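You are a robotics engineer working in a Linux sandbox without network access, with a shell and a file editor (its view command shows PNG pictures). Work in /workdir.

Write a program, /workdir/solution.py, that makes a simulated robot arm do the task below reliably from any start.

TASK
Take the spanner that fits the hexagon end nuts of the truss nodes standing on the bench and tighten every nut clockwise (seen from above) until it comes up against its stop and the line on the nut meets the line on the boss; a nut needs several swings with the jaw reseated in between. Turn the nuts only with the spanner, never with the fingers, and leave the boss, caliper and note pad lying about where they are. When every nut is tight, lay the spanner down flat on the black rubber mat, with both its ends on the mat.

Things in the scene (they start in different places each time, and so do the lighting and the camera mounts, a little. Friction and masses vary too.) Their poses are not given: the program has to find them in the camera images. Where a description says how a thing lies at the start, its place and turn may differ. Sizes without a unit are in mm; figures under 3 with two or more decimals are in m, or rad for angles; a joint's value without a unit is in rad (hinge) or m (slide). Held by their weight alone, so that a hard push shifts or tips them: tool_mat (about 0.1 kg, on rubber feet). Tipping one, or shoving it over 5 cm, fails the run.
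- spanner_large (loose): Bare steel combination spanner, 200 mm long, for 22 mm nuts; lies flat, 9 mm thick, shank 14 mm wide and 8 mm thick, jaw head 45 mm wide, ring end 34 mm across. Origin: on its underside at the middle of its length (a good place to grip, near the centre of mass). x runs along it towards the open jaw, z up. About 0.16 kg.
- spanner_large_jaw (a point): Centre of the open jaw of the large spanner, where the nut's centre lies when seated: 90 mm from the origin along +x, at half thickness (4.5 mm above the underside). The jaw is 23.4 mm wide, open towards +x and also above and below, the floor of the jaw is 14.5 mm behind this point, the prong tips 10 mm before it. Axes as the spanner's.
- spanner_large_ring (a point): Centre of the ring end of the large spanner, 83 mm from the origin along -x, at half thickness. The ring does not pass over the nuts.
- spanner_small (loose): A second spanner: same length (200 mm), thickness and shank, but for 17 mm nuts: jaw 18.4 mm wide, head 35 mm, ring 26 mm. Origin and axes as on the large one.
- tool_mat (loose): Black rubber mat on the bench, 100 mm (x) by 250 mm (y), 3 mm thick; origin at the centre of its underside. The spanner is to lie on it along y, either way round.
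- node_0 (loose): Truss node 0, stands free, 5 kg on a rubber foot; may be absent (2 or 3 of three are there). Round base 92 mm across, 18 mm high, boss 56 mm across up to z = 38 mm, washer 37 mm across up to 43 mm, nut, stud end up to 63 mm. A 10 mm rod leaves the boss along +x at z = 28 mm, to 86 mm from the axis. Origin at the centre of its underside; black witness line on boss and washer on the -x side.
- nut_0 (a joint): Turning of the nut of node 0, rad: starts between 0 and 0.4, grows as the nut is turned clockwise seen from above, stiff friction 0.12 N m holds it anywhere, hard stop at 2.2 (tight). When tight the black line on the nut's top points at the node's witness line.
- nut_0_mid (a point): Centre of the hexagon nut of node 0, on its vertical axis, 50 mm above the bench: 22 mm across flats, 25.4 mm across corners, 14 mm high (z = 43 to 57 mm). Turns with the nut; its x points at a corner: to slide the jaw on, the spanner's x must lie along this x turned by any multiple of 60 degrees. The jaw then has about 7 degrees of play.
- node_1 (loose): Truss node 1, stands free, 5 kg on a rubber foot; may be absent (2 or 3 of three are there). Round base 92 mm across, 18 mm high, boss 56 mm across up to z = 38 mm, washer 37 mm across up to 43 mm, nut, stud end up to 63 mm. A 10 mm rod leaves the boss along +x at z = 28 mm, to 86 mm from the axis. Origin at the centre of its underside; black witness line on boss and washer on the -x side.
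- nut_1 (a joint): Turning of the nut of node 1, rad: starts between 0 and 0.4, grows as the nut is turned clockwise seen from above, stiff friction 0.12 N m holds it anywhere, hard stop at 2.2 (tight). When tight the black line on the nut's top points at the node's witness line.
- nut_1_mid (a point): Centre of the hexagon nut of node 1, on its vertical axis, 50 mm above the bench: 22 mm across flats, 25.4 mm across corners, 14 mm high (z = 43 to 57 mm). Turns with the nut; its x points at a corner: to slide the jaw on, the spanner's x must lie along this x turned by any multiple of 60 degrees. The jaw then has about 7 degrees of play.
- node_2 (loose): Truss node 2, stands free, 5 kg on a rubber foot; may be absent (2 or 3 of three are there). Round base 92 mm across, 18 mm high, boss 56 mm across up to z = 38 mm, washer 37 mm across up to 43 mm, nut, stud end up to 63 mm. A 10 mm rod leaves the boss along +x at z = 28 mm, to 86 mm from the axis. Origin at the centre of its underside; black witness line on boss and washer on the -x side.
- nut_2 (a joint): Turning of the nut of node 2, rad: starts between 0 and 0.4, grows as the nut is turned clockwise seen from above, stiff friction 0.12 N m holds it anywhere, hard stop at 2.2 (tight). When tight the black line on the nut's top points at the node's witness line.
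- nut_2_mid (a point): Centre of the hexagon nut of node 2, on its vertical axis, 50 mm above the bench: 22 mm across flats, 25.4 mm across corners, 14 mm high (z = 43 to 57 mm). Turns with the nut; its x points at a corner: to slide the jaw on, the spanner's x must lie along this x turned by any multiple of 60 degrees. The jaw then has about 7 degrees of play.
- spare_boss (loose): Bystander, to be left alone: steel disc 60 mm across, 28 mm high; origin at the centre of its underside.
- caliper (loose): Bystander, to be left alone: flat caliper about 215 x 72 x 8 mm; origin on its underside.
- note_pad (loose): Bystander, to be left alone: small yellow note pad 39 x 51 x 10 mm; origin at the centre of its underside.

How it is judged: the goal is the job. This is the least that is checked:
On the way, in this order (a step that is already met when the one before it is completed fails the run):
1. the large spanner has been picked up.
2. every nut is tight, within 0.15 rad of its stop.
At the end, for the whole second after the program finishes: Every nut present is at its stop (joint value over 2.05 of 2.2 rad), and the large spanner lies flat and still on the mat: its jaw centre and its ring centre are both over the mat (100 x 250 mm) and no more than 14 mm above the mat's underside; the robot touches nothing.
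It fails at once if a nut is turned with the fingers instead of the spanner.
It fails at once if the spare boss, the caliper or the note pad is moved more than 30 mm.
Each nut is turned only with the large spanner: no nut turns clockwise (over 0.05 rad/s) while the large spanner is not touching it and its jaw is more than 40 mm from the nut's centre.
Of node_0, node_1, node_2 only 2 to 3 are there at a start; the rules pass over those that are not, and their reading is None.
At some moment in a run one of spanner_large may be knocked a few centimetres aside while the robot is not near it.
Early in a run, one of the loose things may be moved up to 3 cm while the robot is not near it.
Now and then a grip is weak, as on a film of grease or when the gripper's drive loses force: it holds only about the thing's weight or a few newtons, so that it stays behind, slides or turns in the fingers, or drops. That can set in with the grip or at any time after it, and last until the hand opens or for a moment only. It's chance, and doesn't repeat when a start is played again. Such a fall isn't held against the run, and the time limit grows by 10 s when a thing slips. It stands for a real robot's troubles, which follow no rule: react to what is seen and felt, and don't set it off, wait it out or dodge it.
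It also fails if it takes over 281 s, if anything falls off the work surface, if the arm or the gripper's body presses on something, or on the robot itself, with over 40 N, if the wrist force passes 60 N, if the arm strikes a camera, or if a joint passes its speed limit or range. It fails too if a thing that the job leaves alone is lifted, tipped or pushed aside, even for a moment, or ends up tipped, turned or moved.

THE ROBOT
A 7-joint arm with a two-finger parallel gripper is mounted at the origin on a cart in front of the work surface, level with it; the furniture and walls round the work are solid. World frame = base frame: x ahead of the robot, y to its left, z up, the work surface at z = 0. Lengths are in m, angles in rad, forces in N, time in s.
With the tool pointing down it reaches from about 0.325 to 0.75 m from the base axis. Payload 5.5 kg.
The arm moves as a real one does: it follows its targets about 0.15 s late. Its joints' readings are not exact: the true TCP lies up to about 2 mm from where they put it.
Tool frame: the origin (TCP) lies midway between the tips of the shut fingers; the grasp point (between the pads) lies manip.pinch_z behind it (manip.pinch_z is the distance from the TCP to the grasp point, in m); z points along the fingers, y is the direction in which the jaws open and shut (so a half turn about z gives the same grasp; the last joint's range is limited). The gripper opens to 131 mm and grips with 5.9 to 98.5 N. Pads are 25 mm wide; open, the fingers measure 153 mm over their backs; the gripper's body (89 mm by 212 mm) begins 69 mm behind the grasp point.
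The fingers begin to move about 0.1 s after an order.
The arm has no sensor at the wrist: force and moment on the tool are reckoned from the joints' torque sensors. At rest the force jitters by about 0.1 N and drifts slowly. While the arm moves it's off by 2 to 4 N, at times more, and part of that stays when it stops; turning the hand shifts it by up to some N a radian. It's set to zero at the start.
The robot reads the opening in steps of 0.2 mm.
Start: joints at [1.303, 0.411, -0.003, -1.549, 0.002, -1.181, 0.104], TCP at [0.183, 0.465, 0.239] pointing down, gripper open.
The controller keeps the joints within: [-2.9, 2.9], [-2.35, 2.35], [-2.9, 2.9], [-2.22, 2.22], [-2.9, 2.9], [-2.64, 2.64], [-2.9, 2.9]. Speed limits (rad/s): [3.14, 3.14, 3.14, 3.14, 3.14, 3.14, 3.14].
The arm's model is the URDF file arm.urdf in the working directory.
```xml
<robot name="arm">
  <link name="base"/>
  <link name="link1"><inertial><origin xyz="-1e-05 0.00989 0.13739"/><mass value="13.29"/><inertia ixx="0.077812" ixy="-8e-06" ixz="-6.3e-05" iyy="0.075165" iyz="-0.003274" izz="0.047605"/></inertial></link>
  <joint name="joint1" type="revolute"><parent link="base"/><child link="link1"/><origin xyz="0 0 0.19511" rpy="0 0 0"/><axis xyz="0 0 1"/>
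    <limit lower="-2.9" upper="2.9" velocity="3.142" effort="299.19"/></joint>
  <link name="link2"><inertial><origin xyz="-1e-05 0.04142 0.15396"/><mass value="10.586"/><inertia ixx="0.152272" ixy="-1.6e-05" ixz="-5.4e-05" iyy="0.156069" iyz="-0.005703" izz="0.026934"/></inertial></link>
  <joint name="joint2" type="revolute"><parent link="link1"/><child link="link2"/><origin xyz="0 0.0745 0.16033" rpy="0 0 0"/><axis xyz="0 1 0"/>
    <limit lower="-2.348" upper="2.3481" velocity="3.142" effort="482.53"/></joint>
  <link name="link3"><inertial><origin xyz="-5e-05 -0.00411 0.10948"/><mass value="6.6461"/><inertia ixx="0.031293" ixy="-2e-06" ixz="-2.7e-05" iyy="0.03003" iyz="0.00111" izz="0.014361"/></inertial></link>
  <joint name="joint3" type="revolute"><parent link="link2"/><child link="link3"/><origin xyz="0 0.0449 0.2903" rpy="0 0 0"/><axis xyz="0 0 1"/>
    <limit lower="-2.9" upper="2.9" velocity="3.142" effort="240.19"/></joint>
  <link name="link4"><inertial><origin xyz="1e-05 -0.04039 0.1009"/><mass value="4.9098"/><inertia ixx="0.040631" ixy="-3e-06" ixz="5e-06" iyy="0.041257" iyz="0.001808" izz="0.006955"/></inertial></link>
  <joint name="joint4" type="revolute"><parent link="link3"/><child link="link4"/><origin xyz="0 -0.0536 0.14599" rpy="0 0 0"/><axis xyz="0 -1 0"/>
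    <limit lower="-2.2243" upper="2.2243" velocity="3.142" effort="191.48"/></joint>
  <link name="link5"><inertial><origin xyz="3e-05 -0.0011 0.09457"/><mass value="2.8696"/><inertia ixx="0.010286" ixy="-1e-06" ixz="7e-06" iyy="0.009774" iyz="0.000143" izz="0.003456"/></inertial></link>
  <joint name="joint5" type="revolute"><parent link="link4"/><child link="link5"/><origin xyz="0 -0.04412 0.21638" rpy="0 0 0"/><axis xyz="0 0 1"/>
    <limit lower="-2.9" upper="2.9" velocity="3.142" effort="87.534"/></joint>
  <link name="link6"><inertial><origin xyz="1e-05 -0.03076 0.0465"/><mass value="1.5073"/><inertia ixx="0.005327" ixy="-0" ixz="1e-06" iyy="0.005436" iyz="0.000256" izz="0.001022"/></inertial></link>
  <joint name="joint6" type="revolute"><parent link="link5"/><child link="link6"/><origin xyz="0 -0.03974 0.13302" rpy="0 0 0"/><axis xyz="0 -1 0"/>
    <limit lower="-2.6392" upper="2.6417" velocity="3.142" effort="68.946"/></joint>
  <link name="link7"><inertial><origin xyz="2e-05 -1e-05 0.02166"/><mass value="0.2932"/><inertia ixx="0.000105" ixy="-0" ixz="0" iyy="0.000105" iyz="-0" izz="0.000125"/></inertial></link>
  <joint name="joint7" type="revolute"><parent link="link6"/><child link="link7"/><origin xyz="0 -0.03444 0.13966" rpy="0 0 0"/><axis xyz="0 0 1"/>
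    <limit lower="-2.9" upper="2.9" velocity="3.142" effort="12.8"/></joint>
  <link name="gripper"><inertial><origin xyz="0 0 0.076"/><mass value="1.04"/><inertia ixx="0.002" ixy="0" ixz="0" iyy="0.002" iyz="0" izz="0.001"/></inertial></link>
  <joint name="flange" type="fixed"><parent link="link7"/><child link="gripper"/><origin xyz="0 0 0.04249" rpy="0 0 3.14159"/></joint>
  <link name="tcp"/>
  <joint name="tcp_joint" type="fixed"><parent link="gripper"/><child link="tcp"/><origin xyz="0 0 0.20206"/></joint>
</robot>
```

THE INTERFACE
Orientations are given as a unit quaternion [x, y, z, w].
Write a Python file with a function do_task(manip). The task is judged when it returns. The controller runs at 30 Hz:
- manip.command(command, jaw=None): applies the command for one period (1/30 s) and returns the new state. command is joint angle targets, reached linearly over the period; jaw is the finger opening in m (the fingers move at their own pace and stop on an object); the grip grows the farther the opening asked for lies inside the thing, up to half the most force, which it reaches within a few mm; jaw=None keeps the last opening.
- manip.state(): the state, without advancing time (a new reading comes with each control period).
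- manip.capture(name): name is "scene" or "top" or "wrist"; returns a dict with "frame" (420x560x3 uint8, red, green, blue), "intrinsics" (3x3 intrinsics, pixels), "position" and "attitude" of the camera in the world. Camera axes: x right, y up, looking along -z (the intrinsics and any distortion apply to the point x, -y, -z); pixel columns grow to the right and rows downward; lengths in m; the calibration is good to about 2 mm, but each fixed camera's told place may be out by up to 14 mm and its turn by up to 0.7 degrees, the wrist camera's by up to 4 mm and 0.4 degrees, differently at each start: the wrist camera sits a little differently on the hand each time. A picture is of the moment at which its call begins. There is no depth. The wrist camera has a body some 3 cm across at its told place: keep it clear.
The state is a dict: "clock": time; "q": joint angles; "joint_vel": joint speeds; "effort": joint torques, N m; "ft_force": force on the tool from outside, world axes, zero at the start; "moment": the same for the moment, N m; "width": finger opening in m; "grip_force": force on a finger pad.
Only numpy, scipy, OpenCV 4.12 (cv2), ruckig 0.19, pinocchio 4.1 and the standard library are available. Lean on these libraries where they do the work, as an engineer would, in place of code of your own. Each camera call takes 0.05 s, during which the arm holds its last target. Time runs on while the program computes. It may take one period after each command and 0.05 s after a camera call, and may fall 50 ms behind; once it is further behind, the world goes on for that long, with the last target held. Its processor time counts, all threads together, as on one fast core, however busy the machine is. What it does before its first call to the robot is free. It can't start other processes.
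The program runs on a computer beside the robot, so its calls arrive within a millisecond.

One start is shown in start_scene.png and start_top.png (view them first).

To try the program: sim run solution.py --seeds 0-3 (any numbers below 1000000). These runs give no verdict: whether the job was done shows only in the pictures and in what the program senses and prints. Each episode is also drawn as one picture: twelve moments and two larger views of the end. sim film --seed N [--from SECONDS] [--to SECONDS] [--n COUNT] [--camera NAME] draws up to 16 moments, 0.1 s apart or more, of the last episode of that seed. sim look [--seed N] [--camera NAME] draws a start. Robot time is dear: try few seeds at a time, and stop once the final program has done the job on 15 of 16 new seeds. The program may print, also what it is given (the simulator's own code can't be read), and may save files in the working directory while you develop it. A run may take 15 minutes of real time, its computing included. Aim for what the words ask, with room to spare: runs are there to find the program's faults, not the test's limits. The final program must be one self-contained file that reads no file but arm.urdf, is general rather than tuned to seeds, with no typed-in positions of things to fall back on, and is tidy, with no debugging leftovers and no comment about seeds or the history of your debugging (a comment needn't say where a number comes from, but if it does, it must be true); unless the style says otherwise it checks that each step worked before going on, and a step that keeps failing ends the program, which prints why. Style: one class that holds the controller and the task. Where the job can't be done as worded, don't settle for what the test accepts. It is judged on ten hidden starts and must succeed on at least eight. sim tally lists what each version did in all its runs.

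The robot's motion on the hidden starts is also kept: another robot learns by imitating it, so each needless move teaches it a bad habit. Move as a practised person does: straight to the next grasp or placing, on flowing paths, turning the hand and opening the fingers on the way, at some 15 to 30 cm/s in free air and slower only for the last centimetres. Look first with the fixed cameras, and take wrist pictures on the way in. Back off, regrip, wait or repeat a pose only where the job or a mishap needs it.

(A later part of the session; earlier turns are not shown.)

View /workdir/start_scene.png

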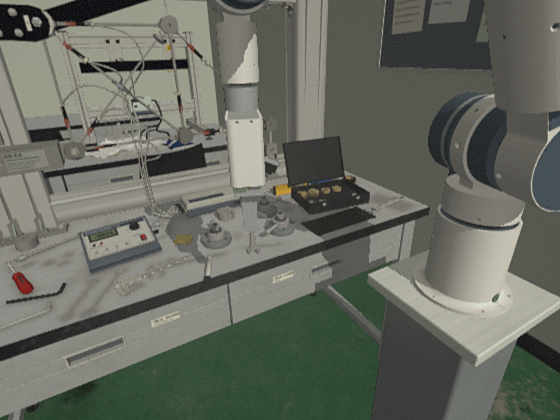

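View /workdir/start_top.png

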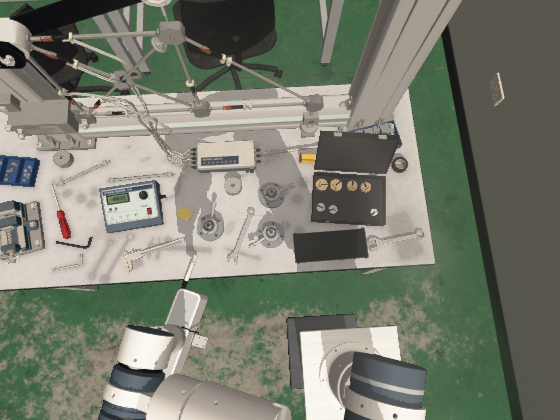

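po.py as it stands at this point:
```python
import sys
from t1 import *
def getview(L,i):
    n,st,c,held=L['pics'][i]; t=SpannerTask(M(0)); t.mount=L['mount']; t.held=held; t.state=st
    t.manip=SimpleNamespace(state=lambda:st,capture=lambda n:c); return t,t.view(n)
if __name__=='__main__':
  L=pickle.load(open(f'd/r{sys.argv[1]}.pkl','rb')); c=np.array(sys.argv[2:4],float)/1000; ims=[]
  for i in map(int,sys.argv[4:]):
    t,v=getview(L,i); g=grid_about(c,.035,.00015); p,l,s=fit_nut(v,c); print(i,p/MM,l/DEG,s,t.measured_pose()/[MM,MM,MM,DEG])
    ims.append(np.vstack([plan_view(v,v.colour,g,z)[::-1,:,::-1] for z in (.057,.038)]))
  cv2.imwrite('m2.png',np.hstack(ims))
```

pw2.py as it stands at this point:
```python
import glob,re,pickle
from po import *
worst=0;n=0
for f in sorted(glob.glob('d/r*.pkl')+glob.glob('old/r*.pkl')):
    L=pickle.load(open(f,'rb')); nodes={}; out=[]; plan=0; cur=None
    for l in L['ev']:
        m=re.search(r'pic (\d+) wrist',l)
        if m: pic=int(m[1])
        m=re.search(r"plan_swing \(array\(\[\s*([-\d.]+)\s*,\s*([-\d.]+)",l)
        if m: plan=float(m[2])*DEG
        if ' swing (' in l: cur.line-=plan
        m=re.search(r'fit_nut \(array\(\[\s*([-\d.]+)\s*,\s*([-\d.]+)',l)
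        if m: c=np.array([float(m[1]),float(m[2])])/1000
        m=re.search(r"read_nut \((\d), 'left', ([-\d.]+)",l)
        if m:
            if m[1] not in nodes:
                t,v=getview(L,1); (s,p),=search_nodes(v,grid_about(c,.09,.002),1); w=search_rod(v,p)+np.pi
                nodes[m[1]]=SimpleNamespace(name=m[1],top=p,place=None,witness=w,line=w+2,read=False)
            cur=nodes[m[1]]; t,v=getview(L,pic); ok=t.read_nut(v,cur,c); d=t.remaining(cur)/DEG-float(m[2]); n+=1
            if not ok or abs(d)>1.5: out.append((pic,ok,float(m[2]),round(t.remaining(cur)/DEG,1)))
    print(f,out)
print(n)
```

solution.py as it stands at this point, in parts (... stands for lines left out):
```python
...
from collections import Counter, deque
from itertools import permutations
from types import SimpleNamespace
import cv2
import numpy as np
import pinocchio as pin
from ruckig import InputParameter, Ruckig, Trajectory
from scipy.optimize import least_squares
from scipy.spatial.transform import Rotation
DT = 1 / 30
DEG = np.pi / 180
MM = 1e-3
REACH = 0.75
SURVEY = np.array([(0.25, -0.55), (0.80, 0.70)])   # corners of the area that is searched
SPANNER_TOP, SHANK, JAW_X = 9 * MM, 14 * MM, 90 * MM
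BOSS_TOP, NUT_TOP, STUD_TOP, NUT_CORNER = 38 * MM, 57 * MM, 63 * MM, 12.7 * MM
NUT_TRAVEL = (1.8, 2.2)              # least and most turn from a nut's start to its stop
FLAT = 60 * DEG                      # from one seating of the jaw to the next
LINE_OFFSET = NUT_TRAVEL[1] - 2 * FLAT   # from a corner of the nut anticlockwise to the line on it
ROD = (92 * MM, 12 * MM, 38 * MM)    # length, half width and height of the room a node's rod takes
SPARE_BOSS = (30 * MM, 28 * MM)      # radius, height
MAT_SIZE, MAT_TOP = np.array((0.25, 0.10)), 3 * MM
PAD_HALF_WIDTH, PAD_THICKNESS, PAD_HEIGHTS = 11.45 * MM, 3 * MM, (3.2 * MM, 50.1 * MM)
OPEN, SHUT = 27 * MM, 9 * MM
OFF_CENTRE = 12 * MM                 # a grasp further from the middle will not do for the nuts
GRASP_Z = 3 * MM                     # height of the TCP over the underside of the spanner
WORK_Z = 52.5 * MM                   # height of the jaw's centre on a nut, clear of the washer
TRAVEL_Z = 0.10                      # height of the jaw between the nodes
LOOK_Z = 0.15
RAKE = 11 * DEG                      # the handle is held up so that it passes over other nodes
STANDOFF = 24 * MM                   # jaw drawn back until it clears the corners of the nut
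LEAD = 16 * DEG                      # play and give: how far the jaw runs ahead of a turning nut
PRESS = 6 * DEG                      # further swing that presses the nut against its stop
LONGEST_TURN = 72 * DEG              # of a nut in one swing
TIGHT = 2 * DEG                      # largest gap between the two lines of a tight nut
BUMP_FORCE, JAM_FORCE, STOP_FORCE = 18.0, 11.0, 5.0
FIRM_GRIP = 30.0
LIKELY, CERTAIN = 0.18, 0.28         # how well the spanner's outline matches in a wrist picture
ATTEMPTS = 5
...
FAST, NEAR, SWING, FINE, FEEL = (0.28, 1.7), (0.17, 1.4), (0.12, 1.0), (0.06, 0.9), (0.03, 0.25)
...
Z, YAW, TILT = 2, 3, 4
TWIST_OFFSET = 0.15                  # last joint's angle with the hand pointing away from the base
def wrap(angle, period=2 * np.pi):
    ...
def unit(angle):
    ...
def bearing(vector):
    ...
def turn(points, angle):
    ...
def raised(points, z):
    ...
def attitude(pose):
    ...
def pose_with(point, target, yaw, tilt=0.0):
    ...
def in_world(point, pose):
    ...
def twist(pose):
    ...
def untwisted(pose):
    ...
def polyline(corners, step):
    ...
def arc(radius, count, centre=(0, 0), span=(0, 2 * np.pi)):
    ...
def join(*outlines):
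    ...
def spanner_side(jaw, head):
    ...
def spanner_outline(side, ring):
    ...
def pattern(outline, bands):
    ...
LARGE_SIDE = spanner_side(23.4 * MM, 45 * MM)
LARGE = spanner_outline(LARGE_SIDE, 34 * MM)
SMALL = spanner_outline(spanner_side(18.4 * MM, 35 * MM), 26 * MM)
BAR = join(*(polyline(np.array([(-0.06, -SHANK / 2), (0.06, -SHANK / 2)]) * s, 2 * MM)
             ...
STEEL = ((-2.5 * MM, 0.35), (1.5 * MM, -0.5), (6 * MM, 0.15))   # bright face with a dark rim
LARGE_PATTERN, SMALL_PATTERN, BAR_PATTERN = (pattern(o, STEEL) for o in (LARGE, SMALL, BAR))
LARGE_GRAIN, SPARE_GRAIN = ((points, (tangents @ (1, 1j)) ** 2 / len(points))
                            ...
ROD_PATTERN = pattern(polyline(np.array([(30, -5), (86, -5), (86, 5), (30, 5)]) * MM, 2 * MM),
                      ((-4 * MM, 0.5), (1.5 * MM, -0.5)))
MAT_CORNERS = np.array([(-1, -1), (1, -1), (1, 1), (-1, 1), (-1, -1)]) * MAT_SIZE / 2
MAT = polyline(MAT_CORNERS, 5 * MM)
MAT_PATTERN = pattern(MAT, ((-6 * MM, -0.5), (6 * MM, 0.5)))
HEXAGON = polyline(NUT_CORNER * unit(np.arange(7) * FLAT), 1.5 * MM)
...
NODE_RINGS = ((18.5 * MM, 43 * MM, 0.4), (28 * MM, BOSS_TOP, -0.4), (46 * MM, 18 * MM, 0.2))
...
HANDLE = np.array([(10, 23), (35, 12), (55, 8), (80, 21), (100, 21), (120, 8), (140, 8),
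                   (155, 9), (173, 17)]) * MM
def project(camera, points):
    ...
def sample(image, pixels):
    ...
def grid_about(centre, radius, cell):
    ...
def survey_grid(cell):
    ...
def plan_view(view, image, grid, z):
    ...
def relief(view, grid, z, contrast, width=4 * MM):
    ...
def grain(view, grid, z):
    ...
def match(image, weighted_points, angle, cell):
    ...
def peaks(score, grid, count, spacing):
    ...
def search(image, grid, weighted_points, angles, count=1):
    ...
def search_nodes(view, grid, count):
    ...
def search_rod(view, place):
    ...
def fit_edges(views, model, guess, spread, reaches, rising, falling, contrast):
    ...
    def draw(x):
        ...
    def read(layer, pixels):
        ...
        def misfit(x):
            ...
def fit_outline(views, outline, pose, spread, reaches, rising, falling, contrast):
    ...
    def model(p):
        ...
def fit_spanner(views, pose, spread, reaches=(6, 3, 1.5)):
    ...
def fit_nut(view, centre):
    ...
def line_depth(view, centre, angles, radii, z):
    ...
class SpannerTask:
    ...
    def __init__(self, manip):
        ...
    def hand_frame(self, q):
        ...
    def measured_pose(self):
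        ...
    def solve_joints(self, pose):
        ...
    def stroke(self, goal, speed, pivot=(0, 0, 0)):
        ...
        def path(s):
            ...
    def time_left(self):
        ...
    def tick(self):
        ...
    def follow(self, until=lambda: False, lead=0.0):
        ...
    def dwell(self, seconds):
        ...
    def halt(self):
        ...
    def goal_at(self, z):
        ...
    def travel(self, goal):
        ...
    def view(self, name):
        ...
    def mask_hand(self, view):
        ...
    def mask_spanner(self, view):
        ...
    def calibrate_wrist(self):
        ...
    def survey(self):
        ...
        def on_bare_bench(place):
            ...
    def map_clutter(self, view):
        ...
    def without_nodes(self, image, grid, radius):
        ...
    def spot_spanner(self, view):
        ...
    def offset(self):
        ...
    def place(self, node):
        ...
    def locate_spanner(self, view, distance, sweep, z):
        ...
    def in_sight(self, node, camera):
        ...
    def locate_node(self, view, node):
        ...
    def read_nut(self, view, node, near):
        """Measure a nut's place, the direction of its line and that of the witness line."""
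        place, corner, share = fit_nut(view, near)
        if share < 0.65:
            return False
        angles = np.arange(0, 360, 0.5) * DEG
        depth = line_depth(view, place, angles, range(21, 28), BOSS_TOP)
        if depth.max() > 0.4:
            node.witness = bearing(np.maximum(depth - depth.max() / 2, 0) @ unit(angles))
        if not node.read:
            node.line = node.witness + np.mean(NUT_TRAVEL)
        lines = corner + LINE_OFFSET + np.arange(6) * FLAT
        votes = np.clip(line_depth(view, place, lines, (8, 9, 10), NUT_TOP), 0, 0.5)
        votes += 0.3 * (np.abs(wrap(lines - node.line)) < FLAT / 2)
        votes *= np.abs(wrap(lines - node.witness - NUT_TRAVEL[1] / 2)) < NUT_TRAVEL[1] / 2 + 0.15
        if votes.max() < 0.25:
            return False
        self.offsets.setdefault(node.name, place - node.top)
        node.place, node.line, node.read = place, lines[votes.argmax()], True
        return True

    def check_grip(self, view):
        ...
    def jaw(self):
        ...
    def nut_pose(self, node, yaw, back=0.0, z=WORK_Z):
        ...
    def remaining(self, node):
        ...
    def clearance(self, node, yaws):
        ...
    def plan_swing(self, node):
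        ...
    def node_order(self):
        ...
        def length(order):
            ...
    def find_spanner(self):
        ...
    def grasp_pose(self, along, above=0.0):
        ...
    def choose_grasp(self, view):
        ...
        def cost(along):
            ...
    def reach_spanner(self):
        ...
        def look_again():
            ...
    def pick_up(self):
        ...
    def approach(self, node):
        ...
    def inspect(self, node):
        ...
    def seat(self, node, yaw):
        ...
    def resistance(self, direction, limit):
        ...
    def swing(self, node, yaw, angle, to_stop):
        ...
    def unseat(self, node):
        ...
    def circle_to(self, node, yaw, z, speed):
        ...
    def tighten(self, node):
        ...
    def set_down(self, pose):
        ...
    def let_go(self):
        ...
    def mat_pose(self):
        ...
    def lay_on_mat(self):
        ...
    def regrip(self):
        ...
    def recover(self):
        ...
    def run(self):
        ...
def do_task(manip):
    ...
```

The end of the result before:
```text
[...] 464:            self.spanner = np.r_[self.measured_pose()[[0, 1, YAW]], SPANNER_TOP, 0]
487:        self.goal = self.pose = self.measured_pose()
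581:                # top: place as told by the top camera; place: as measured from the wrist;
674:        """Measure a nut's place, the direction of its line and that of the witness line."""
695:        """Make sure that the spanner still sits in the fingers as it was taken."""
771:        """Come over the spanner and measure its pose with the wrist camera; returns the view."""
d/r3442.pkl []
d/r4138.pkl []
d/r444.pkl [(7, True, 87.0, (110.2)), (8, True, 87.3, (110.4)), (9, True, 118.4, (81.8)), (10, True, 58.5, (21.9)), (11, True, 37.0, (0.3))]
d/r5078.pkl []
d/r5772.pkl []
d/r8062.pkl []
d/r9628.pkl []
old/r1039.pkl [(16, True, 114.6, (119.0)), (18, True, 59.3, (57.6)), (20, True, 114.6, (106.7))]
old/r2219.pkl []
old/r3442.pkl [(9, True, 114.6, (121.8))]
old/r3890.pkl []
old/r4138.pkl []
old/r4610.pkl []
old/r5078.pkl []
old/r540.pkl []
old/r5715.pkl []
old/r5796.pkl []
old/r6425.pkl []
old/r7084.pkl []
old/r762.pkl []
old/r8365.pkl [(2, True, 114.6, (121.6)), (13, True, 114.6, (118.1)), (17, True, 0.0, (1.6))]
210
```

```bash
cd /workdir && cat > pw3.py <<'E'
import glob,re,pickle
from po import *
A=np.arange(0,360,.5)*DEG; R=[]
for f in sorted(glob.glob('d/r*.pkl')+glob.glob('old/r*.pkl')):
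    L=pickle.load(open(f,'rb')); rows={}
    for l in L['ev']:
        m=re.search(r'pic (\d+) wrist',l)
        if m: pic=int(m[1])
        m=re.search(r'fit_nut \(array\(\[\s*([-\d.]+)\s*,\s*([-\d.]+)',l)
        if m: c=np.array([float(m[1]),float(m[2])])/1000
        m=re.search(r"read_nut \((\d), ",l)
        if m:
            t,v=getview(L,pic); d=line_depth(v,c,A,range(21,28),BOSS_TOP)
            if d.max()>.4:
                w=bearing(np.maximum(d-d.max()/2,0)@unit(A))
                px=project(v.camera,raised(c+24*MM*unit(w+np.array([-4,4])*DEG),BOSS_TOP))
                rows.setdefault(m[1],[]).append((w,d.max(),(d>d.max()/2).sum()*.5,sample(v.clear,px[None]).min(),f,pic))
    for r in rows.values():
        med=r[0][0]+np.median([wrap(x[0]-r[0][0]) for x in r])
        R+=[(round(float(wrap(x[0]-med)/DEG),1),round(float(x[1]),2),float(x[2]),float(x[3]),x[4],x[5]) for x in r]
print(len(R))
for x in sorted(R,key=lambda x:-abs(x[0]))[:16]: print(x)
print('unclear',[x[0] for x in R if x[3]<.99]); print(np.percentile([x[2] for x in R],[5,50,95]))
E
python pw3.py
```

```text
171
(-1.3, 0.7, 1.0, 0.0, 'old/r6425.pkl', 21)
(-1.3, 0.61, 0.5, 0.0, 'old/r7084.pkl', 7)
(-1.1, 0.96, 1.0, 0.0, 'old/r5715.pkl', 11)
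(1.1, 0.8, 1.5, 0.0625, 'old/r6425.pkl', 20)
(-1.0, 1.24, 1.5, 0.0, 'd/r4138.pkl', 10)
(-1.0, 0.73, 0.5, 0.0, 'old/r8365.pkl', 17)
(0.9, 0.73, 2.5, 1.0, 'old/r8365.pkl', 9)
(-0.7, 1.18, 1.5, 0.0, 'old/r4610.pkl', 8)
(-0.6, 1.21, 3.0, 1.0, 'old/r3890.pkl', 3)
(-0.5, 0.83, 3.0, 0.25, 'old/r540.pkl', 16)
(0.5, 0.99, 3.0, 1.0, 'old/r8365.pkl', 14)
(0.4, 1.05, 3.0, 1.0, 'd/r3442.pkl', 20)
(0.4, 1.11, 3.5, 1.0, 'd/r3442.pkl', 24)
(-0.4, 0.84, 2.5, 1.0, 'd/r4138.pkl', 2)
(0.4, 1.4, 3.0, 1.0, 'd/r9628.pkl', 10)
(0.4, 1.13, 3.0, 1.0, 'old/r4610.pkl', 19)
unclear [-1.0, 0.0, 0.0, -0.0, 0.0, -0.7, 0.0, -0.3, 0.0, -0.5, -1.1, 0.2, 1.1, -1.3, -1.3, -0.4, -0.2, 0.1, -1.0]
[2.  3.  3.5]
```

```bash
cd /workdir && python - <<'E'
s=open('solution.py').read()
a='''        if depth.max() > 0.4:
            node.witness = bearing(np.maximum(depth - depth.max() / 2, 0) @ unit(angles))
'''
assert a in s
s=s.replace(a,'''        core = np.maximum(depth - depth.max() / 2, 0)
        if depth.max() > 0.4 and np.count_nonzero(core) >= 4:     # not half hidden by the jaw
            node.witness = bearing(core @ unit(angles))
''')
open('solution.py','w').write(s)
E
python pw2.py 2>&1 | sed 's/np.float64//g' | grep -v '\[\]'; awk 'length>100{print FNR": "length}' solution.py; sim run solution.py --seeds 214; sim run solution.py --seeds 300-304
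```

```text
d/r444.pkl [(7, True, 87.0, (110.2)), (8, True, 87.3, (110.4)), (9, True, 118.4, (81.8)), (10, True, 58.5, (21.9)), (11, True, 37.0, (0.3))]
old/r1039.pkl [(16, True, 114.6, (119.0)), (18, True, 59.3, (57.6)), (20, True, 114.6, (106.7))]
old/r3442.pkl [(9, True, 114.6, (121.8))]
old/r8365.pkl [(2, True, 114.6, (121.6)), (13, True, 114.6, (118.1))]
210
seed 214: ran (31.61 s, 1.02 s of it while the program computed)
  peaks (forces smoothed over 0.04 s; joint_speed as a share of its limit): {'wrist_N': 10.13, 'joint_speed': 0.5}
  printed:
    Done: 2 nuts are tight, the spanner lies on the mat.
seed 214 drawn, picture: /workdir/pics/film_73_214.png
1 run
seed 300: ran (45.88 s, 1.11 s of it while the program computed)
  peaks (forces smoothed over 0.04 s; joint_speed as a share of its limit): {'wrist_N': 9.69, 'joint_speed': 0.71}
  printed:
    Done: 3 nuts are tight, the spanner lies on the mat.
seed 301: ran (51.46 s, 1.04 s of it while the program computed)
  peaks (forces smoothed over 0.04 s; joint_speed as a share of its limit): {'wrist_N': 9.67, 'joint_speed': 0.62}
  printed:
    At 13.4 s: the spanner has shifted in the fingers.
    Done: 3 nuts are tight, the spanner lies on the mat.
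seed 302: ran (31.9 s, 1.05 s of it while the program computed)
  peaks (forces smoothed over 0.04 s; joint_speed as a share of its limit): {'wrist_N': 9.33, 'joint_speed': 0.43}
  printed:
    Done: 2 nuts are tight, the spanner lies on the mat.
seed 303: ran (41.56 s, 0.97 s of it while the program computed)
  peaks (forces smoothed over 0.04 s; joint_speed as a share of its limit): {'wrist_N': 10.76, 'joint_speed': 0.44}
  printed:
    Done: 3 nuts are tight, the spanner lies on the mat.
seed 304: ran (44.68 s, 1.06 s of it while the program computed)
  peaks (forces smoothed over 0.04 s; joint_speed as a share of its limit): {'wrist_N': 14.73, 'joint_speed': 0.64}
  printed:
    Done: 3 nuts are tight, the spanner lies on the mat.
seed 300 drawn, picture: /workdir/pics/film_78_300.png
seed 301 drawn, picture: /workdir/pics/film_78_301.png
seed 302 drawn, picture: /workdir/pics/film_78_302.png
seed 303 drawn, picture: /workdir/pics/film_78_303.png
seed 304 drawn, picture: /workdir/pics/film_78_304.png
5 run
```

```bash
cd /workdir && sim film --seed 301 --camera wrist --from 6.5 --to 22 --n 16; cp $(ls -t pics/part_*_301.png | head -1) m2.png; sim run solution.py --seeds 305-310
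```

View /workdir/m2.png

```text
picture: /workdir/pics/part_5_301.png
seed 305: ran (40.04 s, 0.97 s of it while the program computed)
  peaks (forces smoothed over 0.04 s; joint_speed as a share of its limit): {'wrist_N': 9.73, 'joint_speed': 0.58}
  printed:
    At 16.9 s: the spanner has shifted in the fingers.
    Done: 2 nuts are tight, the spanner lies on the mat.
seed 306: ran (45.13 s, 1.05 s of it while the program computed)
  peaks (forces smoothed over 0.04 s; joint_speed as a share of its limit): {'wrist_N': 9.8, 'joint_speed': 0.69}
  printed:
    Done: 3 nuts are tight, the spanner lies on the mat.
seed 307: ran (45.6 s, 1.07 s of it while the program computed)
  peaks (forces smoothed over 0.04 s; joint_speed as a share of its limit): {'wrist_N': 12.65, 'joint_speed': 0.51}
  printed:
    Done: 3 nuts are tight, the spanner lies on the mat.
seed 308: ran (45.45 s, 1.1 s of it while the program computed)
  peaks (forces smoothed over 0.04 s; joint_speed as a share of its limit): {'wrist_N': 12.6, 'joint_speed': 0.47}
  printed:
    Done: 3 nuts are tight, the spanner lies on the mat.
seed 309: ran (50.73 s, 0.88 s of it while the program computed)
  peaks (forces smoothed over 0.04 s; joint_speed as a share of its limit): {'wrist_N': 11.19, 'joint_speed': 0.65}
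  printed:
    Done: 3 nuts are tight, the spanner lies on the mat.
seed 310: ran (45.35 s, 1.0 s of it while the program computed)
  peaks (forces smoothed over 0.04 s; joint_speed as a share of its limit): {'wrist_N': 9.15, 'joint_speed': 0.48}
  printed:
    Done: 3 nuts are tight, the spanner lies on the mat.
seed 305 drawn, picture: /workdir/pics/film_84_305.png
seed 306 drawn, picture: /workdir/pics/film_84_306.png
seed 307 drawn, picture: /workdir/pics/film_84_307.png
seed 308 drawn, picture: /workdir/pics/film_84_308.png
seed 309 drawn, picture: /workdir/pics/film_84_309.png
seed 310 drawn, picture: /workdir/pics/film_84_310.png
6 run
```

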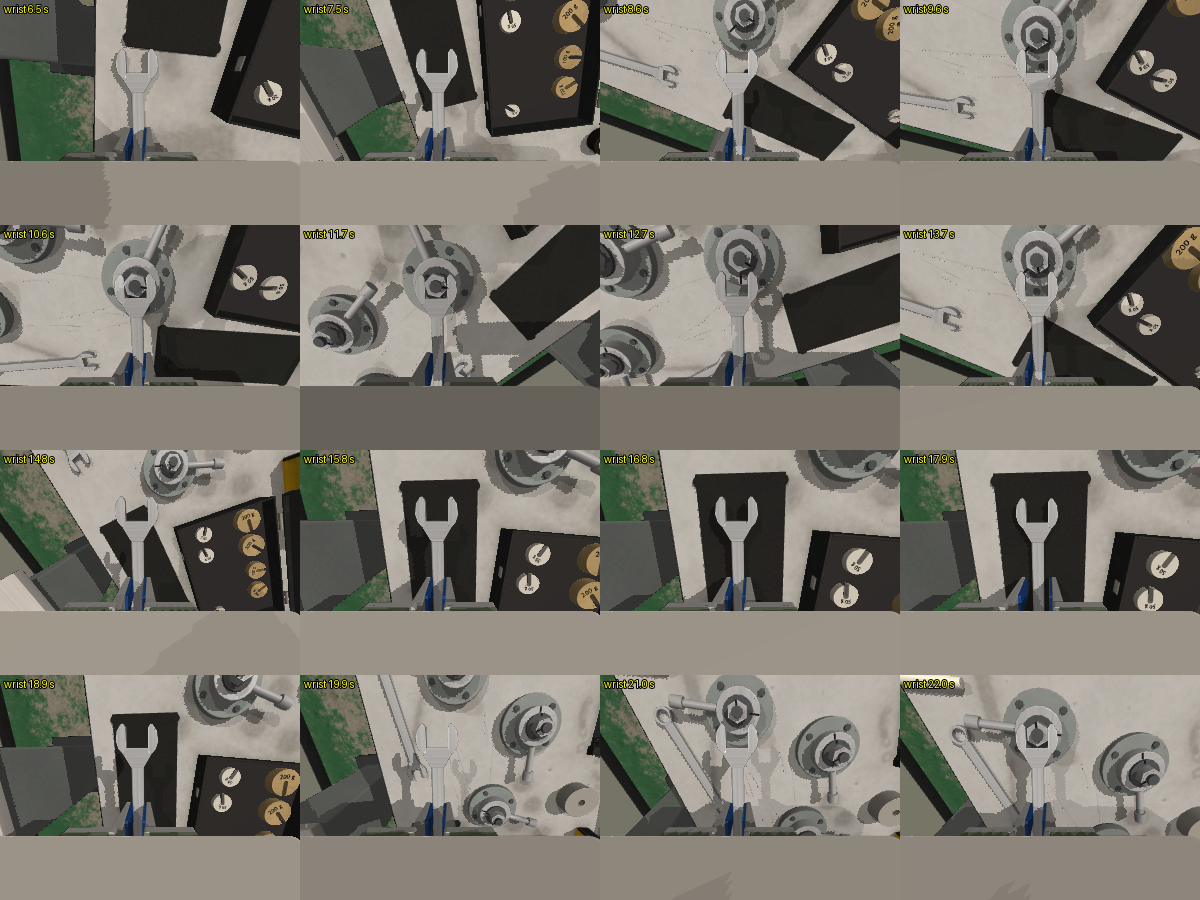

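```bash
cd /workdir && sim film --seed 305 --camera wrist --from 11 --to 17 --n 16; python -c "
import cv2,numpy as np,glob,os
a=cv2.imread('m2.png'); b=cv2.imread(max(glob.glob('pics/part_*_305.png'),key=os.path.getmtime))
def c(im,i): r,k=divmod(i,4); t=cv2.resize(im[r*225+25:r*225+165,k*300+100:k*300+180],None,fx=4,fy=4,interpolation=cv2.INTER_CUBIC); [cv2.line(t,(0,y),(320,y),(0,0,255)) for y in (100,200)]; cv2.line(t,(150,0),(150,560),(0,0,255)); return t
cv2.imwrite('m.png',np.vstack([np.hstack([c(a,i) for i in (1,3,5,7,9)]),np.hstack([c(b,i) for i in (0,4,8,12,15)])]))"
```

View /workdir/m.png

```text
picture: /workdir/pics/part_6_305.png
```

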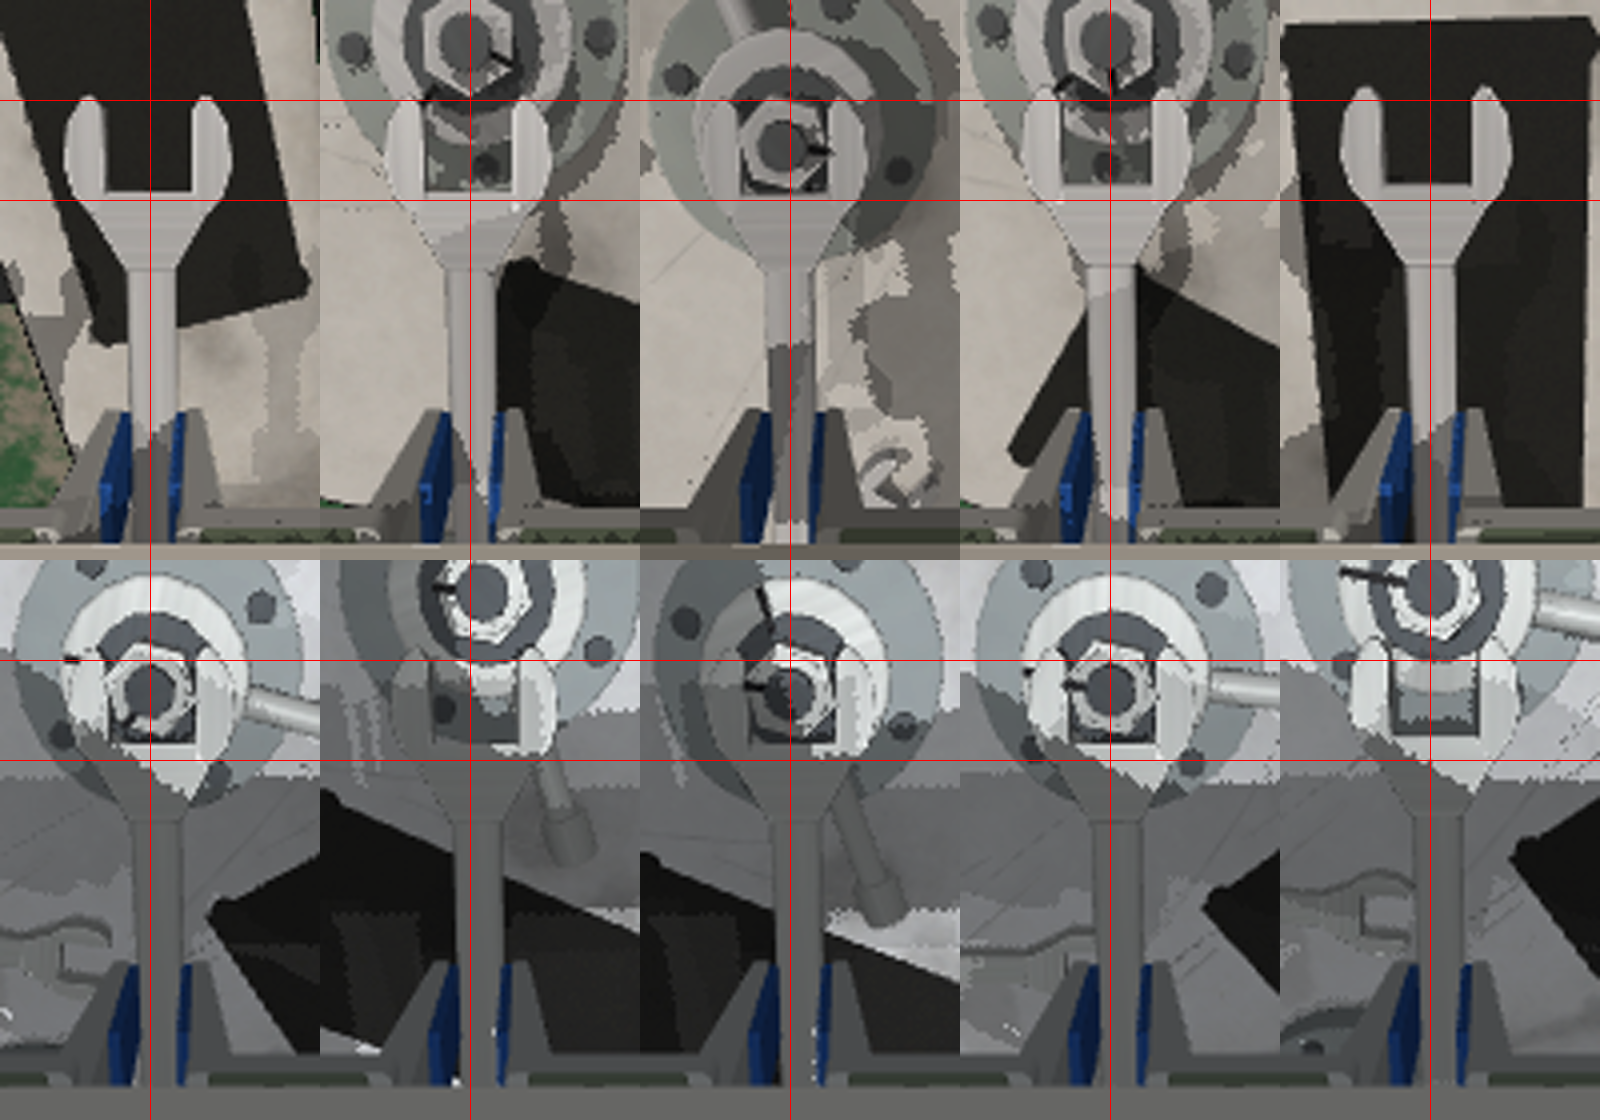

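```bash
cd /workdir && sim run solution.py --seeds 311-315; sim tally | tail -3; python -c "
import cv2,numpy as np,glob,os
t=[]
for s in range(300,316):
    im=cv2.imread(max(glob.glob(f'pics/film_*_{s}.png'),key=os.path.getmtime))[675:]
    x=np.hstack([cv2.resize(im[:330,150:450],(200,220),interpolation=cv2.INTER_AREA),im[130:350,770:1070]]); cv2.putText(x,str(s),(5,210),0,.6,(0,255,255),2); t.append(x)
cv2.imwrite('m.png',np.vstack([np.hstack(t[i:i+4]) for i in range(0,16,4)]))"
```

View /workdir/m.png

```text
seed 311: ran (42.11 s, 1.09 s of it while the program computed)
  peaks (forces smoothed over 0.04 s; joint_speed as a share of its limit): {'wrist_N': 10.5, 'joint_speed': 0.48}
  printed:
    Done: 3 nuts are tight, the spanner lies on the mat.
seed 312: ran (44.24 s, 1.11 s of it while the program computed)
  peaks (forces smoothed over 0.04 s; joint_speed as a share of its limit): {'wrist_N': 12.12, 'joint_speed': 0.51}
  printed:
    Done: 3 nuts are tight, the spanner lies on the mat.
seed 313: ran (45.74 s, 1.02 s of it while the program computed)
  peaks (forces smoothed over 0.04 s; joint_speed as a share of its limit): {'wrist_N': 12.07, 'joint_speed': 0.46}
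  printed:
    Done: 3 nuts are tight, the spanner lies on the mat.
seed 314: ran (31.96 s, 1.07 s of it while the program computed)
  peaks (forces smoothed over 0.04 s; joint_speed as a share of its limit): {'wrist_N': 10.65, 'joint_speed': 0.55}
  printed:
    Done: 2 nuts are tight, the spanner lies on the mat.
seed 315: ran (33.88 s, 1.03 s of it while the program computed)
  peaks (forces smoothed over 0.04 s; joint_speed as a share of its limit): {'wrist_N': 7.45, 'joint_speed': 0.43}
  printed:
    Done: 2 nuts are tight, the spanner lies on the mat.
seed 311 drawn, picture: /workdir/pics/film_89_311.png
seed 312 drawn, picture: /workdir/pics/film_89_312.png
seed 313 drawn, picture: /workdir/pics/film_89_313.png
seed 314 drawn, picture: /workdir/pics/film_89_314.png
seed 315 drawn, picture: /workdir/pics/film_89_315.png
5 run
version 20, solution.py: 16 runs, on seeds 200-215; peak wrist force 12 N, highest fall 0 mm, largest shift of a thing to be left alone 0 mm
version 21, dbg.py: 1 runs, on seeds 214; peak wrist force 6 N, highest fall 0 mm, largest shift of a thing to be left alone 0 mm
version 22, solution.py as it stands: 17 runs, on seeds 214,300-315; peak wrist force 15 N, highest fall 0 mm, largest shift of a thing to be left alone 0 mm
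```

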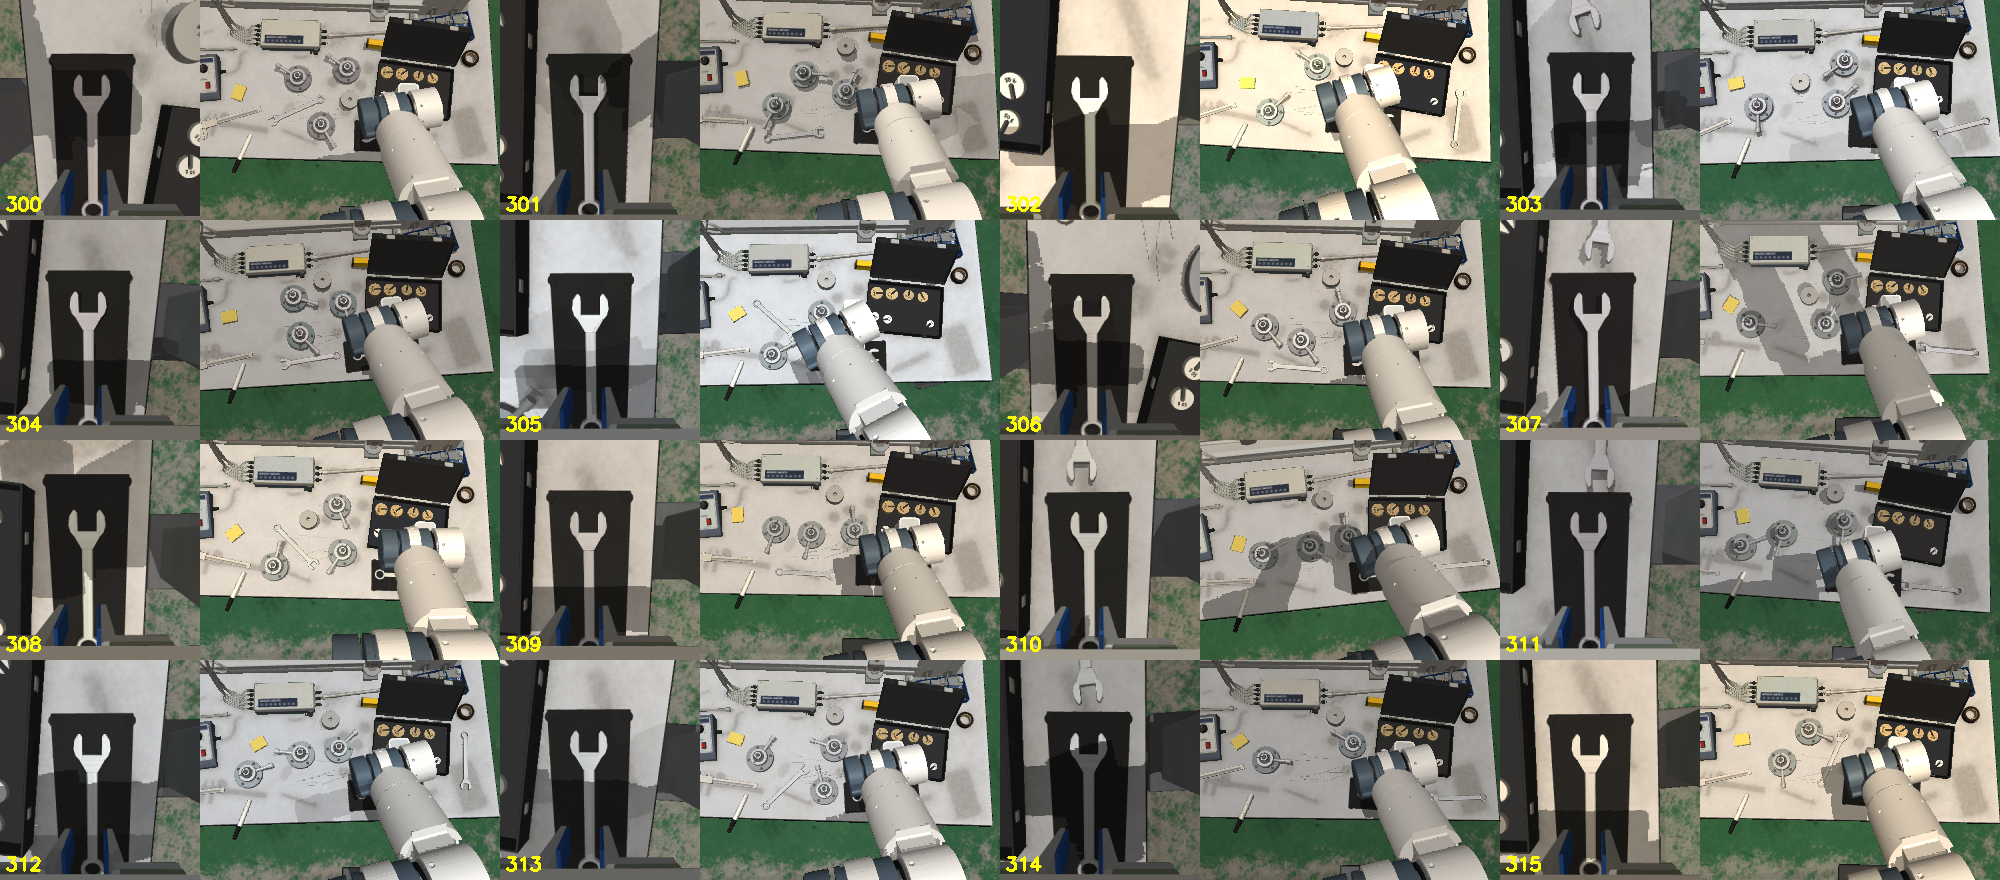

